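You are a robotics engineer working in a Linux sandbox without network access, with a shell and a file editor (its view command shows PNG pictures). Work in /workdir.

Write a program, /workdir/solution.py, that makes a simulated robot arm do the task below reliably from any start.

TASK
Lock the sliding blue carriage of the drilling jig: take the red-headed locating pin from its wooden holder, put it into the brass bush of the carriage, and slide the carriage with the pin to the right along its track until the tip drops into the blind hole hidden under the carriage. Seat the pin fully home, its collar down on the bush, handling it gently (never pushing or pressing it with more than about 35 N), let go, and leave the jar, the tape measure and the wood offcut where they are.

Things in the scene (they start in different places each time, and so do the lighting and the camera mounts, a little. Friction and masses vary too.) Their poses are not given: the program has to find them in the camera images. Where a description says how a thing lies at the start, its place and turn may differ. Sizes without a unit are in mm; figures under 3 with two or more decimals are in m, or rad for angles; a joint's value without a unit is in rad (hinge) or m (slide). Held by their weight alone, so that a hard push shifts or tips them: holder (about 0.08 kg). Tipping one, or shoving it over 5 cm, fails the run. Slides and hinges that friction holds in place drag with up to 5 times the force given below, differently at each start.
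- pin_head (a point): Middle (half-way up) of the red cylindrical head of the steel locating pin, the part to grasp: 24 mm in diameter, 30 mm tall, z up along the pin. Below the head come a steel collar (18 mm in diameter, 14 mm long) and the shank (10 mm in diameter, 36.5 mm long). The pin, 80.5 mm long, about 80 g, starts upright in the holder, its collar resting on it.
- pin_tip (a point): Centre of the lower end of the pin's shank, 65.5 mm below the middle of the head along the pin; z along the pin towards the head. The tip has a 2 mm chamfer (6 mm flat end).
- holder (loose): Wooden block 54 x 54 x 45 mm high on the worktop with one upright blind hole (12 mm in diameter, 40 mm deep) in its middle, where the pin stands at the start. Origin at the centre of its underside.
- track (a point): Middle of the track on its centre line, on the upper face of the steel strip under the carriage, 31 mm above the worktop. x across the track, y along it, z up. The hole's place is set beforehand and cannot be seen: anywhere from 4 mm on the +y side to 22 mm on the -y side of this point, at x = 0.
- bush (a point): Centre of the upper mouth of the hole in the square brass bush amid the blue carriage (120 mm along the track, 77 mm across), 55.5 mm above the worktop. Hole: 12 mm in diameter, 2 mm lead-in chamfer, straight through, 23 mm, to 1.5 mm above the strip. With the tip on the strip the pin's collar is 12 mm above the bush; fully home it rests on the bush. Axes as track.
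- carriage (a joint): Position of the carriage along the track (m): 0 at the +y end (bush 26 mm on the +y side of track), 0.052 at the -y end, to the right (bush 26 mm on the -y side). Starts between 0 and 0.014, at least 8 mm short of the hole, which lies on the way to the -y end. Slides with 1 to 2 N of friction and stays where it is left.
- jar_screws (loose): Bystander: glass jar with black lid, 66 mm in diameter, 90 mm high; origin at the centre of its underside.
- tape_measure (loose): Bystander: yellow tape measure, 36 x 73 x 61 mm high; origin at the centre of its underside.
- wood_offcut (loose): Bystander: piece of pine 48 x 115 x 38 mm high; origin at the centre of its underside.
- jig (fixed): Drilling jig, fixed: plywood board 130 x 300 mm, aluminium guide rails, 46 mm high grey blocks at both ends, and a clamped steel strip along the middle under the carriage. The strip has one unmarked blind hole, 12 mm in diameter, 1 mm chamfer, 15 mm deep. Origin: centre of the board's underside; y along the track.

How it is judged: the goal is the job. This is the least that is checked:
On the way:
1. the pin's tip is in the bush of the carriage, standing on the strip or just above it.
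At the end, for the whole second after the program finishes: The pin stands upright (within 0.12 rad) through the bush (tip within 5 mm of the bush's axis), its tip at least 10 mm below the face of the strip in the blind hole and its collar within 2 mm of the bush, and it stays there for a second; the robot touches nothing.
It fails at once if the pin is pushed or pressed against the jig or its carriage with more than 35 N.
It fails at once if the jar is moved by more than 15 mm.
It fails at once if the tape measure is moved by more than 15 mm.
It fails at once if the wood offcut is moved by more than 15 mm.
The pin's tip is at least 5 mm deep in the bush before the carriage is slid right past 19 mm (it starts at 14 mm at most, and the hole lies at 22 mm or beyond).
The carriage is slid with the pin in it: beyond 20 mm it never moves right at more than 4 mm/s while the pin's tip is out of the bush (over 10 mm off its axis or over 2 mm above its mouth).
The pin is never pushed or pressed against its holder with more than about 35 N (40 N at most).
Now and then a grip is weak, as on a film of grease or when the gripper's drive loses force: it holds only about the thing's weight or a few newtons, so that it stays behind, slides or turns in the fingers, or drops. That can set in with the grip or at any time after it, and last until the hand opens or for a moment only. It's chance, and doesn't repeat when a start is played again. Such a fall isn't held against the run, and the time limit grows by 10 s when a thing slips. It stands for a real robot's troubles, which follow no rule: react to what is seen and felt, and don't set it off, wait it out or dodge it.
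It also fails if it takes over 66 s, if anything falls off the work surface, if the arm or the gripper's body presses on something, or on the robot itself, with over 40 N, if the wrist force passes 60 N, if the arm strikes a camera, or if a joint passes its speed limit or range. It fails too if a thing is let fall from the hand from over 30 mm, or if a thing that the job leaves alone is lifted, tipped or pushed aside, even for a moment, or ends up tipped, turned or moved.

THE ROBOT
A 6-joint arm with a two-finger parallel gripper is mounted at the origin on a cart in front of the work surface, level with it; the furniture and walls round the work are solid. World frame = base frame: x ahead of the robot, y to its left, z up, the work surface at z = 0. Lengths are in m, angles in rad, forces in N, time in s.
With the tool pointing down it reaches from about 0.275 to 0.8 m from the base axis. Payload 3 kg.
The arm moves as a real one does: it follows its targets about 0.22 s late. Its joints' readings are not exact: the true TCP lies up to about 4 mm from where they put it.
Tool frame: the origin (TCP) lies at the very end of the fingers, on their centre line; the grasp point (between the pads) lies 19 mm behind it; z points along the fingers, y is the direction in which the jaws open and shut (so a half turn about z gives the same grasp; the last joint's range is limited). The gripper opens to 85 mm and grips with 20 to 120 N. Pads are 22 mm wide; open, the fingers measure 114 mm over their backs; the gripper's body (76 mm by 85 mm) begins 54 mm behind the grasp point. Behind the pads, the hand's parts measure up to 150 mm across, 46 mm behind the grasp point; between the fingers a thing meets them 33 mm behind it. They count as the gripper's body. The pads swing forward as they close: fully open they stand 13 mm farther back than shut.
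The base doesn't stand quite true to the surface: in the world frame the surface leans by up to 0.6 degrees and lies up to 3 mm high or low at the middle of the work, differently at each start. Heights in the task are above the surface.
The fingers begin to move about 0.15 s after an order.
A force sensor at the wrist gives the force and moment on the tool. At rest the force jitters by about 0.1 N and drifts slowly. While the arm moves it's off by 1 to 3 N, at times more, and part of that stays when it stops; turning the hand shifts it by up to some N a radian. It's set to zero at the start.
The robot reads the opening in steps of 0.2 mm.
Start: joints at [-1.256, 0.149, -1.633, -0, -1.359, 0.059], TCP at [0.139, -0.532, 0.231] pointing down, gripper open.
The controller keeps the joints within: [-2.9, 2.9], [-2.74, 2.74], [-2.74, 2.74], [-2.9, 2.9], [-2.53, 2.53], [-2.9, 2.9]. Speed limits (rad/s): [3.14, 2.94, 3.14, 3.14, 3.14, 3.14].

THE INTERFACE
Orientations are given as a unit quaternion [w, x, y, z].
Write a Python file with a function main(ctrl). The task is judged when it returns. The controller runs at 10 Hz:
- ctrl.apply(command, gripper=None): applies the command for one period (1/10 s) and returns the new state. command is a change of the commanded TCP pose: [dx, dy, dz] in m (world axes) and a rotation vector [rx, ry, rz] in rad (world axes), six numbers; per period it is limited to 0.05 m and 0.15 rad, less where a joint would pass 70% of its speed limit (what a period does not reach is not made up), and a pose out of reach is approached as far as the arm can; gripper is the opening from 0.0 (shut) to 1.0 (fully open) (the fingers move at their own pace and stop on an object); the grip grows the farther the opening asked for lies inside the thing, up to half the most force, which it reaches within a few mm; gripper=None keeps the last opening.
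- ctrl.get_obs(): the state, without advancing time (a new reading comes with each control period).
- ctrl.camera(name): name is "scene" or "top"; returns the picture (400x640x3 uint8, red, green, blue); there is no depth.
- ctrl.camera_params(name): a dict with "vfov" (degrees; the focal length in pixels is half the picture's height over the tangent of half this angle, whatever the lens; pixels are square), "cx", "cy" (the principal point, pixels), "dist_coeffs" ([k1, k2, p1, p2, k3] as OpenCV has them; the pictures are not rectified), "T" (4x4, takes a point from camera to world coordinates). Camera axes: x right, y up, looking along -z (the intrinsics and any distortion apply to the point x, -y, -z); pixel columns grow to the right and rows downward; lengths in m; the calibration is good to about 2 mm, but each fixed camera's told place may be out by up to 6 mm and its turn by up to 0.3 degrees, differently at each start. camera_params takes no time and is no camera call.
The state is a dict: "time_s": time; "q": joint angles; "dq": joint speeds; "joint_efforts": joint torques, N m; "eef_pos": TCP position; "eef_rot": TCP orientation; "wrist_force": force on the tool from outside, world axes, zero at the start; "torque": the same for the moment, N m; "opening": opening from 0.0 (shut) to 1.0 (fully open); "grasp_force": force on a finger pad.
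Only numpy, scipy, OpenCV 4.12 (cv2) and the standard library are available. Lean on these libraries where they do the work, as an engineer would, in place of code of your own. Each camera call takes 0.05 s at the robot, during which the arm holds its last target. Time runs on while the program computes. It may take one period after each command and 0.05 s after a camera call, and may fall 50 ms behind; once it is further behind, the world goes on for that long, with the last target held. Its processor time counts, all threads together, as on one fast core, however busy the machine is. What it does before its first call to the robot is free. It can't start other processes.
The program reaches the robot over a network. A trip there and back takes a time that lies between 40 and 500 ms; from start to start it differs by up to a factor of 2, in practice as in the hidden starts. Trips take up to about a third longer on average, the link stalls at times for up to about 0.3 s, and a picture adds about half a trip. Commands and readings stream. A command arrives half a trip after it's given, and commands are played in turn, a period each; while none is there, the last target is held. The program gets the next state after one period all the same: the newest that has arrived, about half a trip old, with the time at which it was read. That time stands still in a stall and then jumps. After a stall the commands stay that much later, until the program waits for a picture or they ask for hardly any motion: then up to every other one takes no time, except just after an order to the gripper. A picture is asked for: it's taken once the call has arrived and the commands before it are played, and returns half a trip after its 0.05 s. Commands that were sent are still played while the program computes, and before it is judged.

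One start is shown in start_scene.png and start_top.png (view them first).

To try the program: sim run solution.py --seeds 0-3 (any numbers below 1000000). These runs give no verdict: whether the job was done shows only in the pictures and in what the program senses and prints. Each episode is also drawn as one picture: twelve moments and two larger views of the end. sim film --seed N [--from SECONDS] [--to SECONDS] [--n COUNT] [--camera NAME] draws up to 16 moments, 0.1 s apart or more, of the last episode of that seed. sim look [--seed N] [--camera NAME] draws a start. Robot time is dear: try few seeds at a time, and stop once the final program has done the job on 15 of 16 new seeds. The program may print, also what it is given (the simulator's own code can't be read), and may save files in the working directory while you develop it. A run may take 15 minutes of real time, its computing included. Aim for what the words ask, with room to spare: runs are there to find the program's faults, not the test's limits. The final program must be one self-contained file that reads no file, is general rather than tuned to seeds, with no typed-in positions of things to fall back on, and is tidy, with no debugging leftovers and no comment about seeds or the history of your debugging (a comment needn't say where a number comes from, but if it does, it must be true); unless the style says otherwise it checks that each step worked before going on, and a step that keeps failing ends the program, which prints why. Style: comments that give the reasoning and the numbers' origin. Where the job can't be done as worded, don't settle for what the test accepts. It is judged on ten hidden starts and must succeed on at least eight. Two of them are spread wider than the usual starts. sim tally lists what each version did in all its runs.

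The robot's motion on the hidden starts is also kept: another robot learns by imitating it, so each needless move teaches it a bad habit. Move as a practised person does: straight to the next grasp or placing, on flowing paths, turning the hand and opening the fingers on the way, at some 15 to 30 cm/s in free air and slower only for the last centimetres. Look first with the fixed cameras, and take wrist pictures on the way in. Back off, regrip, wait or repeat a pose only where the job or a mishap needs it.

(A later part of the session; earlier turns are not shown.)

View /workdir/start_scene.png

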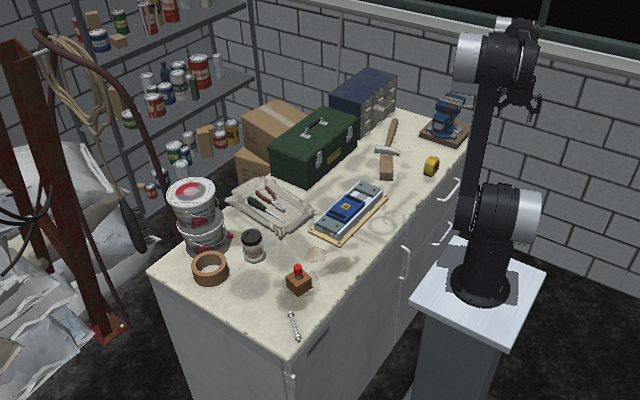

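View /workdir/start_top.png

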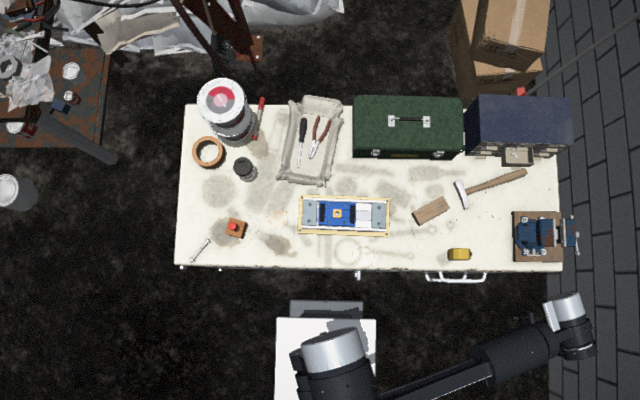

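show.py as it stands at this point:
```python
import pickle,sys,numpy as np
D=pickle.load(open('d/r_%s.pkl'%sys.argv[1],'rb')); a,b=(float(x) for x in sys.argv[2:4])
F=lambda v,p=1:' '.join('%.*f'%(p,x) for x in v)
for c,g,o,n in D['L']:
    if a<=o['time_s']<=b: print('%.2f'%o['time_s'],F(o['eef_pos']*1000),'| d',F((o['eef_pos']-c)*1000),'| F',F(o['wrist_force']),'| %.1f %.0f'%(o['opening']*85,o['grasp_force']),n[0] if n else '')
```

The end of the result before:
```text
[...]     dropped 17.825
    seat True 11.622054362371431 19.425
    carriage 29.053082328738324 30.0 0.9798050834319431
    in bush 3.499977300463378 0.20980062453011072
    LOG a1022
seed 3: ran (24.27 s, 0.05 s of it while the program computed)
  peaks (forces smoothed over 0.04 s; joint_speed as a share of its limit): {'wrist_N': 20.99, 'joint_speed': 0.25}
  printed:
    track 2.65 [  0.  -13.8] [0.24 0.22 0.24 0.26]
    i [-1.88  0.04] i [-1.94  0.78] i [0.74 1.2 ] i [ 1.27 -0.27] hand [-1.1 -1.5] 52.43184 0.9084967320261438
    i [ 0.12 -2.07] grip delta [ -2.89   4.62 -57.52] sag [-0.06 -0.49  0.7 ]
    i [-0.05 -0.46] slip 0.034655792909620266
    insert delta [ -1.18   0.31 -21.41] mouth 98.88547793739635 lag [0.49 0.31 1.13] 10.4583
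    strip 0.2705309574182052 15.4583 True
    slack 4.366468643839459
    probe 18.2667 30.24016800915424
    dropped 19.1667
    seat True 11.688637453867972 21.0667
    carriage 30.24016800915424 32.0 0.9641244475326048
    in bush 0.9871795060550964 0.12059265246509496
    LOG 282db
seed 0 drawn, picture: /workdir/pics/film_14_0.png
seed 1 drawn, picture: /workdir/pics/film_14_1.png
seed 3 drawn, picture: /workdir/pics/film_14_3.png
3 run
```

```bash
cd /workdir; cat >> show.py <<'E'
E
sed -i "s/o\['grasp_force'\]),n/o['grasp_force']),'T',F(o['joint_efforts'][1:3],0),n/" show.py; python3 show.py 79caa 12 23; echo; python3 show.py a1022 12.5 20
```

```text
12.08 523.7 -27.1 100.3 | d 0.0 -0.1 2.0 | F -0.1 0.0 -1.1 | 22.6 59 T -3 8 feel_down
12.18 523.7 -27.1 99.8 | d 0.0 -0.1 2.1 | F -0.2 -0.0 -1.2 | 22.6 59 T -3 8 feel_down
12.29 523.7 -27.1 99.4 | d 0.1 -0.1 2.0 | F -0.4 0.1 -0.3 | 22.6 59 T -3 7 feel_down
12.38 523.8 -27.1 99.1 | d 0.2 -0.1 2.2 | F -0.5 -0.0 0.5 | 22.6 59 T -2 7 feel_down
12.49 523.9 -27.1 98.7 | d 0.3 -0.1 2.3 | F -0.4 -0.3 2.6 | 22.6 59 T -1 6 feel_down
12.59 524.0 -27.2 98.2 | d 0.4 -0.1 1.9 | F 0.6 -1.2 0.4 | 22.6 59 T -2 6 feel_down
12.69 524.0 -27.2 97.6 | d 0.4 -0.1 2.5 | F 1.0 -1.9 0.8 | 22.6 59 T -2 6 hurry_down
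12.78 524.0 -27.2 97.3 | d 0.4 -0.1 4.6 | F 1.3 -1.9 1.0 | 22.6 59 T -2 6 hurry_down
12.89 524.0 -27.2 96.8 | d 0.3 -0.1 7.6 | F 1.3 -2.4 1.3 | 22.6 59 T -0 5 hurry_down
12.99 524.0 -27.2 95.6 | d 0.3 -0.1 9.9 | F 1.6 -3.2 1.8 | 22.6 59 T 1 5 hurry_down
13.08 524.0 -27.2 93.7 | d 0.4 -0.1 11.4 | F 2.4 -3.0 2.3 | 22.6 59 T 1 5 hurry_down
13.19 524.0 -27.2 90.6 | d 0.4 -0.1 9.5 | F 2.1 -3.2 2.5 | 22.6 59 T 0 5 hurry_down
13.28 524.0 -27.2 87.6 | d 0.4 -0.1 7.1 | F 2.2 -3.9 2.0 | 22.6 59 T -0 4 hurry_down
13.39 523.9 -27.2 84.4 | d 0.3 -0.2 4.3 | F 3.1 -4.0 2.8 | 22.6 59 T -2 4 hurry_down
13.49 523.9 -27.2 82.6 | d -0.9 -0.1 -0.5 | F 2.4 -3.9 2.9 | 22.6 59 T -2 4 feel_down
13.59 524.0 -27.2 81.6 | d -0.9 -0.1 -1.2 | F 2.9 -4.2 2.8 | 22.6 59 T -3 4 feel_down
13.69 524.0 -27.2 81.2 | d -0.8 -0.1 -1.3 | F 2.6 -4.2 3.1 | 22.6 59 T -13 4 feel_down
13.79 524.0 -27.2 81.0 | d 0.4 -0.1 1.7 | F 2.4 -4.5 2.9 | 22.6 59 T -20 4 feel_down
13.88 524.0 -27.2 80.7 | d 0.4 -0.2 1.8 | F 2.4 -4.3 2.8 | 22.6 59 T -21 4 feel_down
13.98 524.0 -27.2 80.4 | d 0.4 -0.1 1.8 | F 2.3 -4.1 3.3 | 22.6 59 T -10 4 feel_down
14.09 524.0 -27.2 80.1 | d 0.4 -0.2 1.8 | F 2.2 -4.0 3.0 | 22.6 59 T -2 4 feel_down
14.19 524.0 -27.2 79.8 | d 0.4 -0.2 1.8 | F 2.4 -4.2 3.0 | 22.6 59 T 0 4 feel_down
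14.28 524.0 -27.2 79.5 | d 0.4 -0.2 1.8 | F 2.4 -4.1 3.0 | 22.6 59 T 1 4 feel_down
14.38 524.0 -27.2 79.2 | d 0.4 -0.2 1.8 | F 2.4 -4.4 2.9 | 22.6 59 T 2 4 feel_down
14.48 524.0 -27.2 79.0 | d 0.4 -0.2 1.8 | F 2.4 -4.2 3.1 | 22.6 59 T 2 4 feel_down
14.59 524.0 -27.2 78.6 | d 0.4 -0.2 1.8 | F 2.5 -4.2 2.9 | 22.6 59 T 2 4 feel_down
14.69 524.0 -27.2 78.4 | d 0.4 -0.2 1.8 | F 2.5 -4.3 2.9 | 22.6 59 T 2 4 feel_down
14.78 524.0 -27.2 78.1 | d 0.4 -0.2 1.9 | F 2.6 -4.4 3.1 | 22.6 59 T 2 4 feel_down
14.89 523.9 -27.2 77.8 | d 0.4 -0.2 1.8 | F 2.5 -4.5 3.1 | 22.6 59 T 2 4 feel_down
14.98 523.9 -27.2 77.5 | d 0.5 -0.2 1.9 | F 2.4 -4.3 2.9 | 22.6 59 T 2 4 feel_down
15.07 523.9 -27.2 77.2 | d 0.4 -0.2 1.9 | F 2.5 -4.3 3.2 | 22.6 59 T 3 4 feel_down
15.19 523.9 -27.2 76.9 | d 0.5 -0.2 1.9 | F 2.7 -4.3 3.2 | 22.6 59 T 3 4 feel_down
15.28 523.9 -27.2 76.6 | d 0.5 -0.2 1.9 | F 2.6 -4.4 3.1 | 22.6 59 T 3 4 feel_down
15.38 523.9 -27.2 76.4 | d 0.5 -0.2 1.9 | F 2.2 -4.7 5.0 | 22.6 59 T 3 4 feel_down
15.49 524.0 -27.2 76.3 | d 0.6 -0.2 2.0 | F 1.1 -4.9 9.2 | 22.6 60 T 3 2 feel_down
15.57 524.0 -27.2 76.2 | d -1.5 -0.1 -3.4 | F 0.2 -5.2 13.0 | 22.6 60 T 3 1 land
15.68 524.1 -27.2 76.1 | d -1.4 0.2 -3.5 | F -0.3 -5.2 16.2 | 22.6 60 T 0 0 drag
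15.79 524.1 -27.3 76.1 | d -1.2 0.8 -3.5 | F -0.9 -5.1 18.1 | 22.6 61 T -24 -0 drag
15.89 524.1 -27.2 76.1 | d -1.0 1.7 -3.6 | F -1.2 -5.2 19.2 | 22.6 61 T -36 -0 drag
15.98 524.1 -27.2 76.1 | d -0.8 2.5 -3.8 | F -1.2 -4.7 20.3 | 22.6 61 T -41 -1 drag
16.09 524.2 -27.8 76.2 | d -0.6 2.9 -3.8 | F 0.2 0.0 14.7 | 22.6 60 T -40 1 drag
16.17 524.1 -28.0 76.2 | d -0.4 3.5 -3.8 | F 0.8 1.9 12.9 | 22.6 60 T -40 1 drag
16.28 523.9 -28.7 76.2 | d -0.4 3.7 -3.8 | F 0.7 2.6 11.7 | 22.6 60 T -41 1 drag
16.37 523.8 -29.3 76.2 | d -0.3 4.0 -3.7 | F 1.8 4.0 10.8 | 22.6 60 T -42 1 drag
16.49 523.7 -30.0 76.2 | d -0.2 4.1 -3.8 | F 2.2 5.9 10.1 | 22.6 60 T -42 1 drag
16.59 523.5 -30.8 76.2 | d -0.2 4.2 -3.8 | F 2.1 5.7 9.5 | 22.6 60 T -42 1 drag
16.68 523.3 -31.6 76.2 | d -0.1 4.3 -3.7 | F 2.0 5.9 9.5 | 22.6 60 T -42 1 drag
16.79 523.1 -32.4 76.2 | d -0.2 4.3 -3.8 | F 2.3 5.7 9.2 | 22.6 60 T -42 1 drag
16.89 522.9 -33.3 76.2 | d -0.1 4.3 -3.8 | F 2.8 5.5 9.5 | 22.6 60 T -42 1 drag
16.98 522.7 -34.0 76.2 | d -0.1 4.5 -3.8 | F 2.3 5.5 9.3 | 22.6 60 T -42 1 drag
17.09 522.5 -35.0 76.2 | d -0.1 4.3 -3.7 | F 2.6 5.6 9.7 | 22.6 60 T -42 1 drag
17.18 522.3 -35.8 76.2 | d -0.1 4.4 -3.8 | F 2.3 5.7 9.2 | 22.6 60 T -42 2 drag
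17.29 522.0 -36.8 76.2 | d -0.1 4.3 -3.8 | F 2.4 5.5 9.1 | 22.6 60 T -42 2 drag
17.39 521.8 -37.7 76.2 | d -0.1 4.3 -3.8 | F 2.7 5.4 9.0 | 22.6 60 T -42 2 drag
17.49 521.6 -38.6 76.2 | d -0.1 4.3 -3.8 | F 2.6 5.3 8.7 | 22.6 60 T -42 2 drag
17.58 521.4 -39.4 76.2 | d -0.1 4.4 -3.8 | F 2.5 5.5 8.5 | 22.6 60 T -42 2 drag
17.68 521.1 -40.3 76.2 | d -0.1 4.3 -3.8 | F 2.1 5.7 8.6 | 22.6 60 T -42 2 drag
17.78 520.9 -41.1 76.2 | d -0.1 4.3 -3.8 | F 2.4 5.6 8.7 | 22.6 60 T -42 2 drag
17.89 520.7 -42.1 76.2 | d -0.1 4.2 -3.7 | F 2.7 6.1 8.7 | 22.6 60 T -42 2 drag
17.98 520.5 -42.9 76.2 | d -0.1 4.4 -3.7 | F 2.5 5.8 9.0 | 22.6 60 T -42 2 drag
18.07 520.3 -43.7 76.1 | d -0.1 4.4 -3.8 | F 2.8 5.9 9.0 | 22.6 60 T -42 2 drag
18.19 520.0 -44.8 76.1 | d -0.1 4.2 -3.8 | F 2.5 5.2 8.6 | 22.6 60 T -42 2 drag
18.27 519.9 -45.5 76.1 | d -0.1 4.4 -3.8 | F 2.7 5.4 8.7 | 22.6 60 T -42 2 drag
18.38 519.7 -46.4 76.2 | d -0.0 4.3 -3.7 | F 2.9 5.5 9.0 | 22.6 60 T -42 2 drag
18.49 519.4 -47.4 76.1 | d -0.1 4.2 -3.8 | F 2.8 5.4 8.8 | 22.6 60 T -42 2 drag
18.58 519.2 -48.2 76.2 | d -0.0 4.2 -3.8 | F 2.7 5.5 8.9 | 22.6 60 T -42 2 drag
18.68 519.0 -49.1 76.1 | d -0.1 4.2 -3.8 | F 2.7 5.8 8.5 | 22.6 60 T -42 2 drag
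18.79 518.7 -50.1 76.1 | d -0.1 4.2 -3.8 | F 3.0 5.5 8.5 | 22.6 60 T -42 2 drag
18.89 518.5 -51.0 76.1 | d -0.1 4.1 -3.8 | F 3.2 5.2 8.2 | 22.6 60 T -43 2 drag
18.99 518.3 -51.9 76.1 | d -0.1 4.1 -3.8 | F 3.0 4.6 7.8 | 22.6 60 T -43 2 drag
19.09 518.0 -52.8 76.0 | d -0.1 4.0 -3.8 | F 3.1 4.2 7.1 | 22.6 60 T -43 2 drag
19.19 517.8 -53.8 75.9 | d -0.2 4.0 -3.9 | F 3.0 4.1 5.9 | 22.6 60 T -43 2 drag
19.29 517.3 -54.8 75.6 | d -0.4 3.8 -4.1 | F 4.2 2.7 2.9 | 22.6 59 T -50 3 drag
19.38 517.2 -55.6 75.4 | d -0.5 3.0 -3.8 | F 4.2 2.6 2.6 | 22.6 59 T -50 3 feel_down
19.48 516.9 -56.6 75.5 | d -0.8 2.0 -3.3 | F 4.7 2.6 -0.5 | 22.6 59 T -46 4 feel_down
19.59 516.7 -57.4 75.5 | d -0.9 1.2 -2.9 | F 4.8 2.9 1.0 | 22.6 59 T -46 4 feel_down
19.69 516.6 -57.8 75.4 | d -1.0 0.7 -2.5 | F 4.1 2.9 3.2 | 22.6 59 T -45 3 feel_down
19.78 516.6 -58.0 75.1 | d -1.0 0.6 -2.3 | F 4.2 2.9 3.0 | 22.6 59 T -45 3 feel_down
19.89 516.5 -58.0 74.7 | d -1.0 0.5 -2.4 | F 4.0 2.7 3.0 | 22.6 59 T -45 3 feel_down
19.99 516.6 -58.0 74.2 | d -1.0 0.5 -2.3 | F 4.4 2.8 3.1 | 22.6 59 T -45 3 feel_down
20.08 516.5 -58.0 73.8 | d -1.0 0.5 -2.3 | F 4.2 3.0 2.9 | 22.6 59 T -45 3 feel_down
20.18 516.5 -58.0 73.4 | d -0.9 0.5 -2.2 | F 4.3 3.0 3.1 | 22.6 59 T -45 3 feel_down
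20.29 516.5 -58.0 72.9 | d -0.9 0.5 -2.3 | F 4.4 2.9 3.1 | 22.6 59 T -45 3 feel_down
20.38 516.5 -58.0 72.5 | d -0.9 0.5 -2.2 | F 4.5 2.8 3.1 | 22.6 59 T -45 3 feel_down
20.48 516.5 -58.0 72.1 | d -0.9 0.5 -2.0 | F 4.5 2.8 3.1 | 22.6 59 T -45 3 feel_down
20.58 516.5 -58.0 71.6 | d -0.9 0.5 -1.9 | F 4.8 2.9 3.2 | 22.6 59 T -45 3 feel_down
20.69 516.5 -58.0 71.1 | d -0.8 0.5 -1.8 | F 5.0 2.9 3.1 | 22.6 59 T -45 3 feel_down
20.78 516.5 -58.0 70.7 | d -0.8 0.5 -1.7 | F 4.4 2.7 3.4 | 22.6 59 T -45 3 feel_down
20.89 516.4 -58.1 70.1 | d -0.8 0.5 -1.7 | F 4.7 2.5 3.3 | 22.6 59 T -45 3 feel_down
20.98 516.4 -58.0 69.6 | d -0.8 0.5 -1.6 | F 4.9 2.7 3.2 | 22.6 59 T -45 3 feel_down
21.09 516.4 -58.0 68.9 | d -0.8 0.5 -1.6 | F 5.0 2.7 3.4 | 22.6 59 T -44 2 feel_down
21.18 516.4 -58.0 68.4 | d -0.8 0.5 -1.6 | F 4.8 2.8 3.7 | 22.6 59 T -44 2 feel_down
21.28 516.4 -58.0 67.8 | d -0.7 0.5 -1.6 | F 4.9 3.2 3.8 | 22.6 59 T -44 2 feel_down
21.39 516.3 -58.1 67.1 | d -0.7 0.5 -2.0 | F 4.9 2.9 3.8 | 22.6 59 T -44 2 feel_down
21.49 516.3 -58.0 66.6 | d -0.7 0.5 -2.3 | F 4.8 2.9 3.6 | 22.6 59 T -44 2 feel_down
21.57 516.3 -58.0 66.1 | d -0.7 0.5 -2.5 | F 5.2 3.0 3.6 | 22.6 59 T -44 2 feel_down
21.68 516.3 -58.0 65.7 | d -0.7 0.5 -2.6 | F 5.3 2.9 3.7 | 22.6 59 T -44 2 feel_down
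21.79 516.3 -58.0 65.4 | d -0.7 0.5 -2.7 | F 5.3 3.0 3.9 | 22.6 59 T -44 2 feel_down
21.89 516.3 -58.0 65.1 | d -0.7 0.5 -2.7 | F 5.3 2.7 4.0 | 22.6 59 T -44 2 feel_down
21.99 516.3 -58.0 64.9 | d -0.7 0.5 -2.7 | F 5.3 2.7 4.1 | 22.6 59 T -44 2 feel_down
22.08 516.3 -58.0 64.6 | d -0.7 0.5 -2.7 | F 5.4 2.7 4.3 | 22.6 59 T -44 2 feel_down
22.15 516.4 -58.0 64.5 | d -0.6 0.4 -2.6 | F 5.0 2.7 5.6 | 22.6 59 T -44 2 feel_down
22.15 516.4 -58.0 64.5 | d -0.6 0.4 -2.4 | F 5.0 2.7 5.6 | 22.6 59 T -44 2 feel_down
22.39 516.4 -58.0 64.3 | d -0.5 0.4 -2.7 | F 3.0 2.4 13.0 | 22.6 60 T -44 -0 feel_down
22.48 516.5 -58.1 64.2 | d -0.5 0.4 -2.7 | F 2.5 2.3 15.3 | 22.6 60 T -43 -1 open
22.59 516.5 -58.1 64.3 | d -0.5 0.4 -2.7 | F 1.9 2.2 13.8 | 22.6 60 T -40 -1 open
22.69 516.1 -58.1 63.9 | d -0.9 0.4 -3.1 | F -1.1 -0.3 -0.2 | 26.1 0 T -40 3 open
22.78 514.6 -58.0 62.8 | d -2.3 0.5 -4.1 | F -0.5 -0.0 -0.5 | 39.5 0 T -51 8 open
22.89 514.7 -58.0 63.5 | d -2.2 0.5 -4.0 | F 0.1 0.8 0.1 | 54.5 0 T -50 8 
22.99 515.3 -58.0 64.9 | d -1.6 0.5 -5.6 | F -0.8 0.2 -0.1 | 55.0 0 T -47 9 

12.52 432.7 -31.7 98.2 | d 0.1 -0.1 10.7 | F -0.0 0.2 0.2 | 22.4 59 T 6 7 hurry_down
12.62 432.7 -31.7 96.4 | d 0.1 -0.1 12.1 | F 0.2 0.2 -0.3 | 22.4 59 T 7 7 hurry_down
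12.72 432.7 -31.7 94.1 | d 0.1 -0.1 11.0 | F -0.2 -0.3 0.1 | 22.4 59 T 7 7 hurry_down
12.82 432.7 -31.7 90.9 | d 0.0 -0.1 8.3 | F 0.5 0.1 -0.6 | 22.4 59 T 6 7 hurry_down
12.93 432.6 -31.7 87.3 | d -0.0 -0.1 5.0 | F 0.9 0.2 -0.3 | 22.4 59 T 4 7 hurry_down
13.01 432.6 -31.7 85.6 | d -3.6 0.2 0.8 | F 0.4 -0.7 -0.2 | 22.4 59 T 3 7 feel_down
13.12 432.6 -31.7 84.1 | d -3.7 0.2 -0.4 | F 0.4 0.2 -0.4 | 22.4 59 T 3 7 feel_down
13.22 432.7 -31.7 83.4 | d -3.5 0.2 -0.7 | F 0.2 0.1 -0.7 | 22.4 59 T 4 10 feel_down
13.33 433.0 -31.7 83.1 | d -0.0 -0.0 1.8 | F 0.3 0.3 -0.7 | 22.4 59 T 4 18 feel_down
13.43 433.0 -31.7 82.8 | d 0.0 -0.0 1.8 | F 0.3 0.1 -0.8 | 22.4 59 T 4 23 feel_down
13.53 433.1 -31.7 82.5 | d 0.1 -0.0 1.7 | F 0.2 0.3 -0.5 | 22.4 59 T 4 25 feel_down
13.62 433.1 -31.7 82.2 | d 0.0 -0.1 1.7 | F 0.4 0.2 -0.6 | 22.4 59 T 4 23 feel_down
13.73 433.1 -31.7 81.8 | d 0.0 -0.0 1.7 | F 0.2 0.3 -0.7 | 22.4 59 T 4 23 feel_down
13.83 433.1 -31.7 81.5 | d 0.0 -0.0 1.7 | F 0.5 0.2 -1.0 | 22.4 59 T 4 22 feel_down
13.91 433.1 -31.7 81.3 | d 0.0 -0.0 1.7 | F 0.3 0.2 -0.9 | 22.4 59 T 4 22 feel_down
14.00 433.1 -31.7 81.0 | d 0.0 -0.0 1.7 | F 0.2 0.3 -0.8 | 22.4 59 T 4 22 feel_down
14.12 433.1 -31.7 80.6 | d 0.0 -0.0 1.7 | F 0.3 0.4 -0.8 | 22.4 59 T 4 22 feel_down
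14.22 433.1 -31.7 80.3 | d 0.0 -0.0 1.7 | F 0.2 0.3 -0.5 | 22.4 59 T 4 22 feel_down
14.32 433.1 -31.7 80.0 | d 0.0 -0.0 1.7 | F 0.1 0.4 -0.7 | 22.4 59 T 4 22 feel_down
14.42 433.1 -31.7 79.7 | d 0.0 -0.0 1.7 | F -0.2 0.2 1.2 | 22.4 59 T 4 22 feel_down
14.50 433.1 -31.7 79.6 | d 0.0 -0.0 1.9 | F -0.5 0.3 6.8 | 22.4 59 T 7 22 feel_down
14.61 433.2 -31.8 79.6 | d 0.0 0.2 1.9 | F -0.9 0.1 12.2 | 22.4 60 T 9 22 drag
14.72 433.2 -31.8 79.5 | d -0.1 0.8 1.8 | F -1.3 0.3 18.0 | 22.4 61 T 11 22 drag
14.82 433.4 -32.0 79.4 | d -0.2 1.5 1.7 | F -1.4 1.3 21.6 | 22.4 61 T 12 22 drag
14.92 433.5 -32.2 79.4 | d -0.2 1.3 1.6 | F -2.2 2.6 20.4 | 22.4 61 T 12 21 drag
15.03 433.7 -32.7 79.4 | d -0.3 1.1 1.4 | F -1.1 3.1 19.3 | 22.4 61 T 12 21 drag
15.12 433.9 -33.3 79.4 | d -0.4 1.1 1.3 | F -1.1 2.9 19.0 | 22.4 61 T 11 21 drag
15.21 434.0 -33.6 79.4 | d -0.5 1.7 1.3 | F -1.1 2.8 18.3 | 22.4 61 T 11 21 drag
15.32 434.1 -33.9 79.5 | d -0.7 2.3 1.2 | F -1.3 5.2 17.9 | 22.4 61 T 11 22 drag
15.43 434.3 -34.2 79.5 | d -0.8 2.8 1.2 | F -1.8 6.7 18.3 | 22.4 61 T 11 22 drag
15.53 434.4 -34.7 79.5 | d -1.0 3.2 1.1 | F -2.6 8.7 18.1 | 22.4 61 T 11 22 drag
15.62 434.6 -35.4 79.5 | d -1.1 3.4 1.0 | F -3.2 8.5 17.9 | 22.4 61 T 11 23 drag
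15.72 434.8 -36.2 79.5 | d -1.1 3.5 1.0 | F -3.2 8.5 17.6 | 22.4 61 T 11 23 drag
15.82 435.0 -37.1 79.5 | d -1.2 3.5 0.9 | F -3.3 8.6 17.2 | 22.4 61 T 10 23 drag
15.93 435.2 -37.9 79.5 | d -1.2 3.5 0.9 | F -3.4 8.5 17.0 | 22.4 61 T 10 23 drag
16.02 435.4 -38.8 79.5 | d -1.3 3.6 0.9 | F -3.6 8.1 17.0 | 22.4 61 T 10 24 drag
16.12 435.6 -39.7 79.5 | d -1.3 3.5 0.8 | F -3.7 8.0 16.5 | 22.4 61 T 10 24 drag
16.23 435.8 -40.6 79.5 | d -1.3 3.5 0.8 | F -3.8 8.1 16.3 | 22.4 61 T 10 24 drag
16.32 436.0 -41.4 79.5 | d -1.4 3.6 0.8 | F -3.2 8.2 15.6 | 22.4 61 T 10 24 drag
16.43 436.2 -42.3 79.4 | d -1.4 3.5 0.7 | F -2.9 7.5 14.8 | 22.4 60 T 9 24 drag
16.52 436.4 -43.2 79.4 | d -1.4 3.6 0.7 | F -3.0 7.3 13.6 | 22.4 60 T 9 25 drag
16.62 436.5 -44.1 79.3 | d -1.5 3.5 0.6 | F -1.8 7.3 11.7 | 22.4 60 T 8 25 drag
16.73 436.6 -45.0 79.1 | d -1.6 3.5 0.4 | F -0.5 6.5 6.9 | 22.4 59 T 7 26 drag
16.82 436.6 -46.0 78.6 | d -1.8 3.4 -0.0 | F 0.2 5.8 2.4 | 22.4 59 T 5 28 drag
16.92 436.6 -46.8 78.2 | d -1.8 2.6 0.0 | F 1.7 6.1 2.5 | 22.4 59 T 5 30 feel_down
17.02 436.8 -47.6 78.2 | d -1.6 1.7 0.5 | F 0.3 5.9 1.3 | 22.4 59 T 4 29 feel_down
17.12 437.0 -48.5 78.2 | d -1.4 0.9 0.9 | F 0.2 5.9 1.9 | 22.4 59 T 5 28 feel_down
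17.23 437.2 -49.1 78.1 | d -1.3 0.3 1.2 | F 0.3 6.1 2.4 | 22.4 59 T 5 28 feel_down
17.32 437.2 -49.3 77.9 | d -1.3 0.1 1.5 | F 1.0 6.0 2.3 | 22.4 59 T 5 27 feel_down
17.43 437.3 -49.4 77.5 | d -1.2 -0.0 1.5 | F 0.1 6.3 2.3 | 22.4 59 T 5 28 feel_down
17.52 437.3 -49.4 77.0 | d -1.2 -0.0 1.5 | F 0.6 6.6 2.4 | 22.4 59 T 5 28 feel_down
17.62 437.3 -49.4 76.5 | d -1.2 -0.0 1.5 | F 0.3 6.8 2.5 | 22.4 59 T 5 28 feel_down
17.73 437.3 -49.4 76.1 | d -1.2 -0.0 1.5 | F 0.5 7.2 2.3 | 22.4 59 T 5 28 feel_down
17.82 437.3 -49.4 75.6 | d -1.2 -0.0 1.5 | F 0.5 7.1 2.3 | 22.4 59 T 5 28 feel_down
17.93 437.3 -49.4 75.2 | d -1.2 -0.0 1.6 | F 0.5 7.1 2.3 | 22.4 59 T 5 28 feel_down
18.02 437.3 -49.4 74.7 | d -1.2 -0.0 1.8 | F 0.5 7.1 2.2 | 22.4 59 T 5 28 feel_down
18.12 437.3 -49.4 74.3 | d -1.2 -0.0 2.0 | F 0.7 7.0 2.4 | 22.4 59 T 5 28 feel_down
18.23 437.3 -49.4 73.7 | d -1.2 -0.0 2.0 | F 0.3 6.9 2.5 | 22.4 59 T 5 28 feel_down
18.32 437.4 -49.4 73.2 | d -1.2 -0.0 2.1 | F 0.6 7.2 2.2 | 22.4 59 T 5 28 feel_down
18.41 437.3 -49.4 72.7 | d -1.2 -0.0 2.1 | F 0.6 7.0 2.5 | 22.4 59 T 5 28 feel_down
18.53 437.4 -49.4 72.0 | d -1.2 -0.0 2.0 | F 0.2 7.4 2.7 | 22.4 59 T 5 28 feel_down
18.62 437.4 -49.4 71.4 | d -1.2 -0.0 2.1 | F 0.3 7.3 2.3 | 22.4 59 T 5 28 feel_down
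18.73 437.4 -49.4 70.8 | d -1.3 -0.0 2.1 | F 0.5 7.4 2.5 | 22.4 59 T 5 28 feel_down
18.82 437.4 -49.4 70.2 | d -1.3 0.0 1.7 | F 0.6 7.7 2.5 | 22.4 59 T 5 28 feel_down
18.93 437.4 -49.4 69.6 | d -1.2 0.0 1.3 | F 0.5 7.7 2.8 | 22.4 59 T 5 28 feel_down
19.02 437.4 -49.4 69.0 | d -1.3 0.0 1.0 | F 0.4 7.9 2.7 | 22.4 59 T 4 28 feel_down
19.12 437.4 -49.4 68.5 | d -1.3 0.0 0.8 | F 0.3 7.7 2.4 | 22.4 59 T 4 28 feel_down
19.23 437.4 -49.4 68.2 | d -1.3 0.0 0.7 | F 0.6 8.0 2.7 | 22.4 59 T 4 28 feel_down
19.32 437.4 -49.4 67.9 | d -1.3 0.0 0.7 | F 0.6 8.0 2.7 | 22.4 59 T 4 28 feel_down
19.43 437.4 -49.4 67.8 | d -1.3 0.0 0.7 | F 0.3 8.6 7.7 | 22.4 59 T 6 28 feel_down
19.52 437.5 -49.4 67.7 | d -1.2 0.0 0.7 | F -2.6 8.0 8.4 | 22.4 60 T 6 27 open
19.61 437.5 -49.4 67.7 | d -1.2 -0.0 0.7 | F -3.9 7.9 11.6 | 22.4 60 T 7 26 open
19.72 437.5 -49.4 67.6 | d -1.1 -0.0 0.6 | F -5.3 7.8 14.6 | 22.4 60 T 8 26 open
19.83 437.8 -49.8 67.2 | d -0.9 -0.4 0.2 | F 0.3 -0.2 -0.1 | 31.9 0 T 3 26 open
19.93 437.9 -50.2 66.9 | d -0.8 -0.7 -0.6 | F 0.2 -0.0 -0.1 | 45.5 0 T 2 28
```

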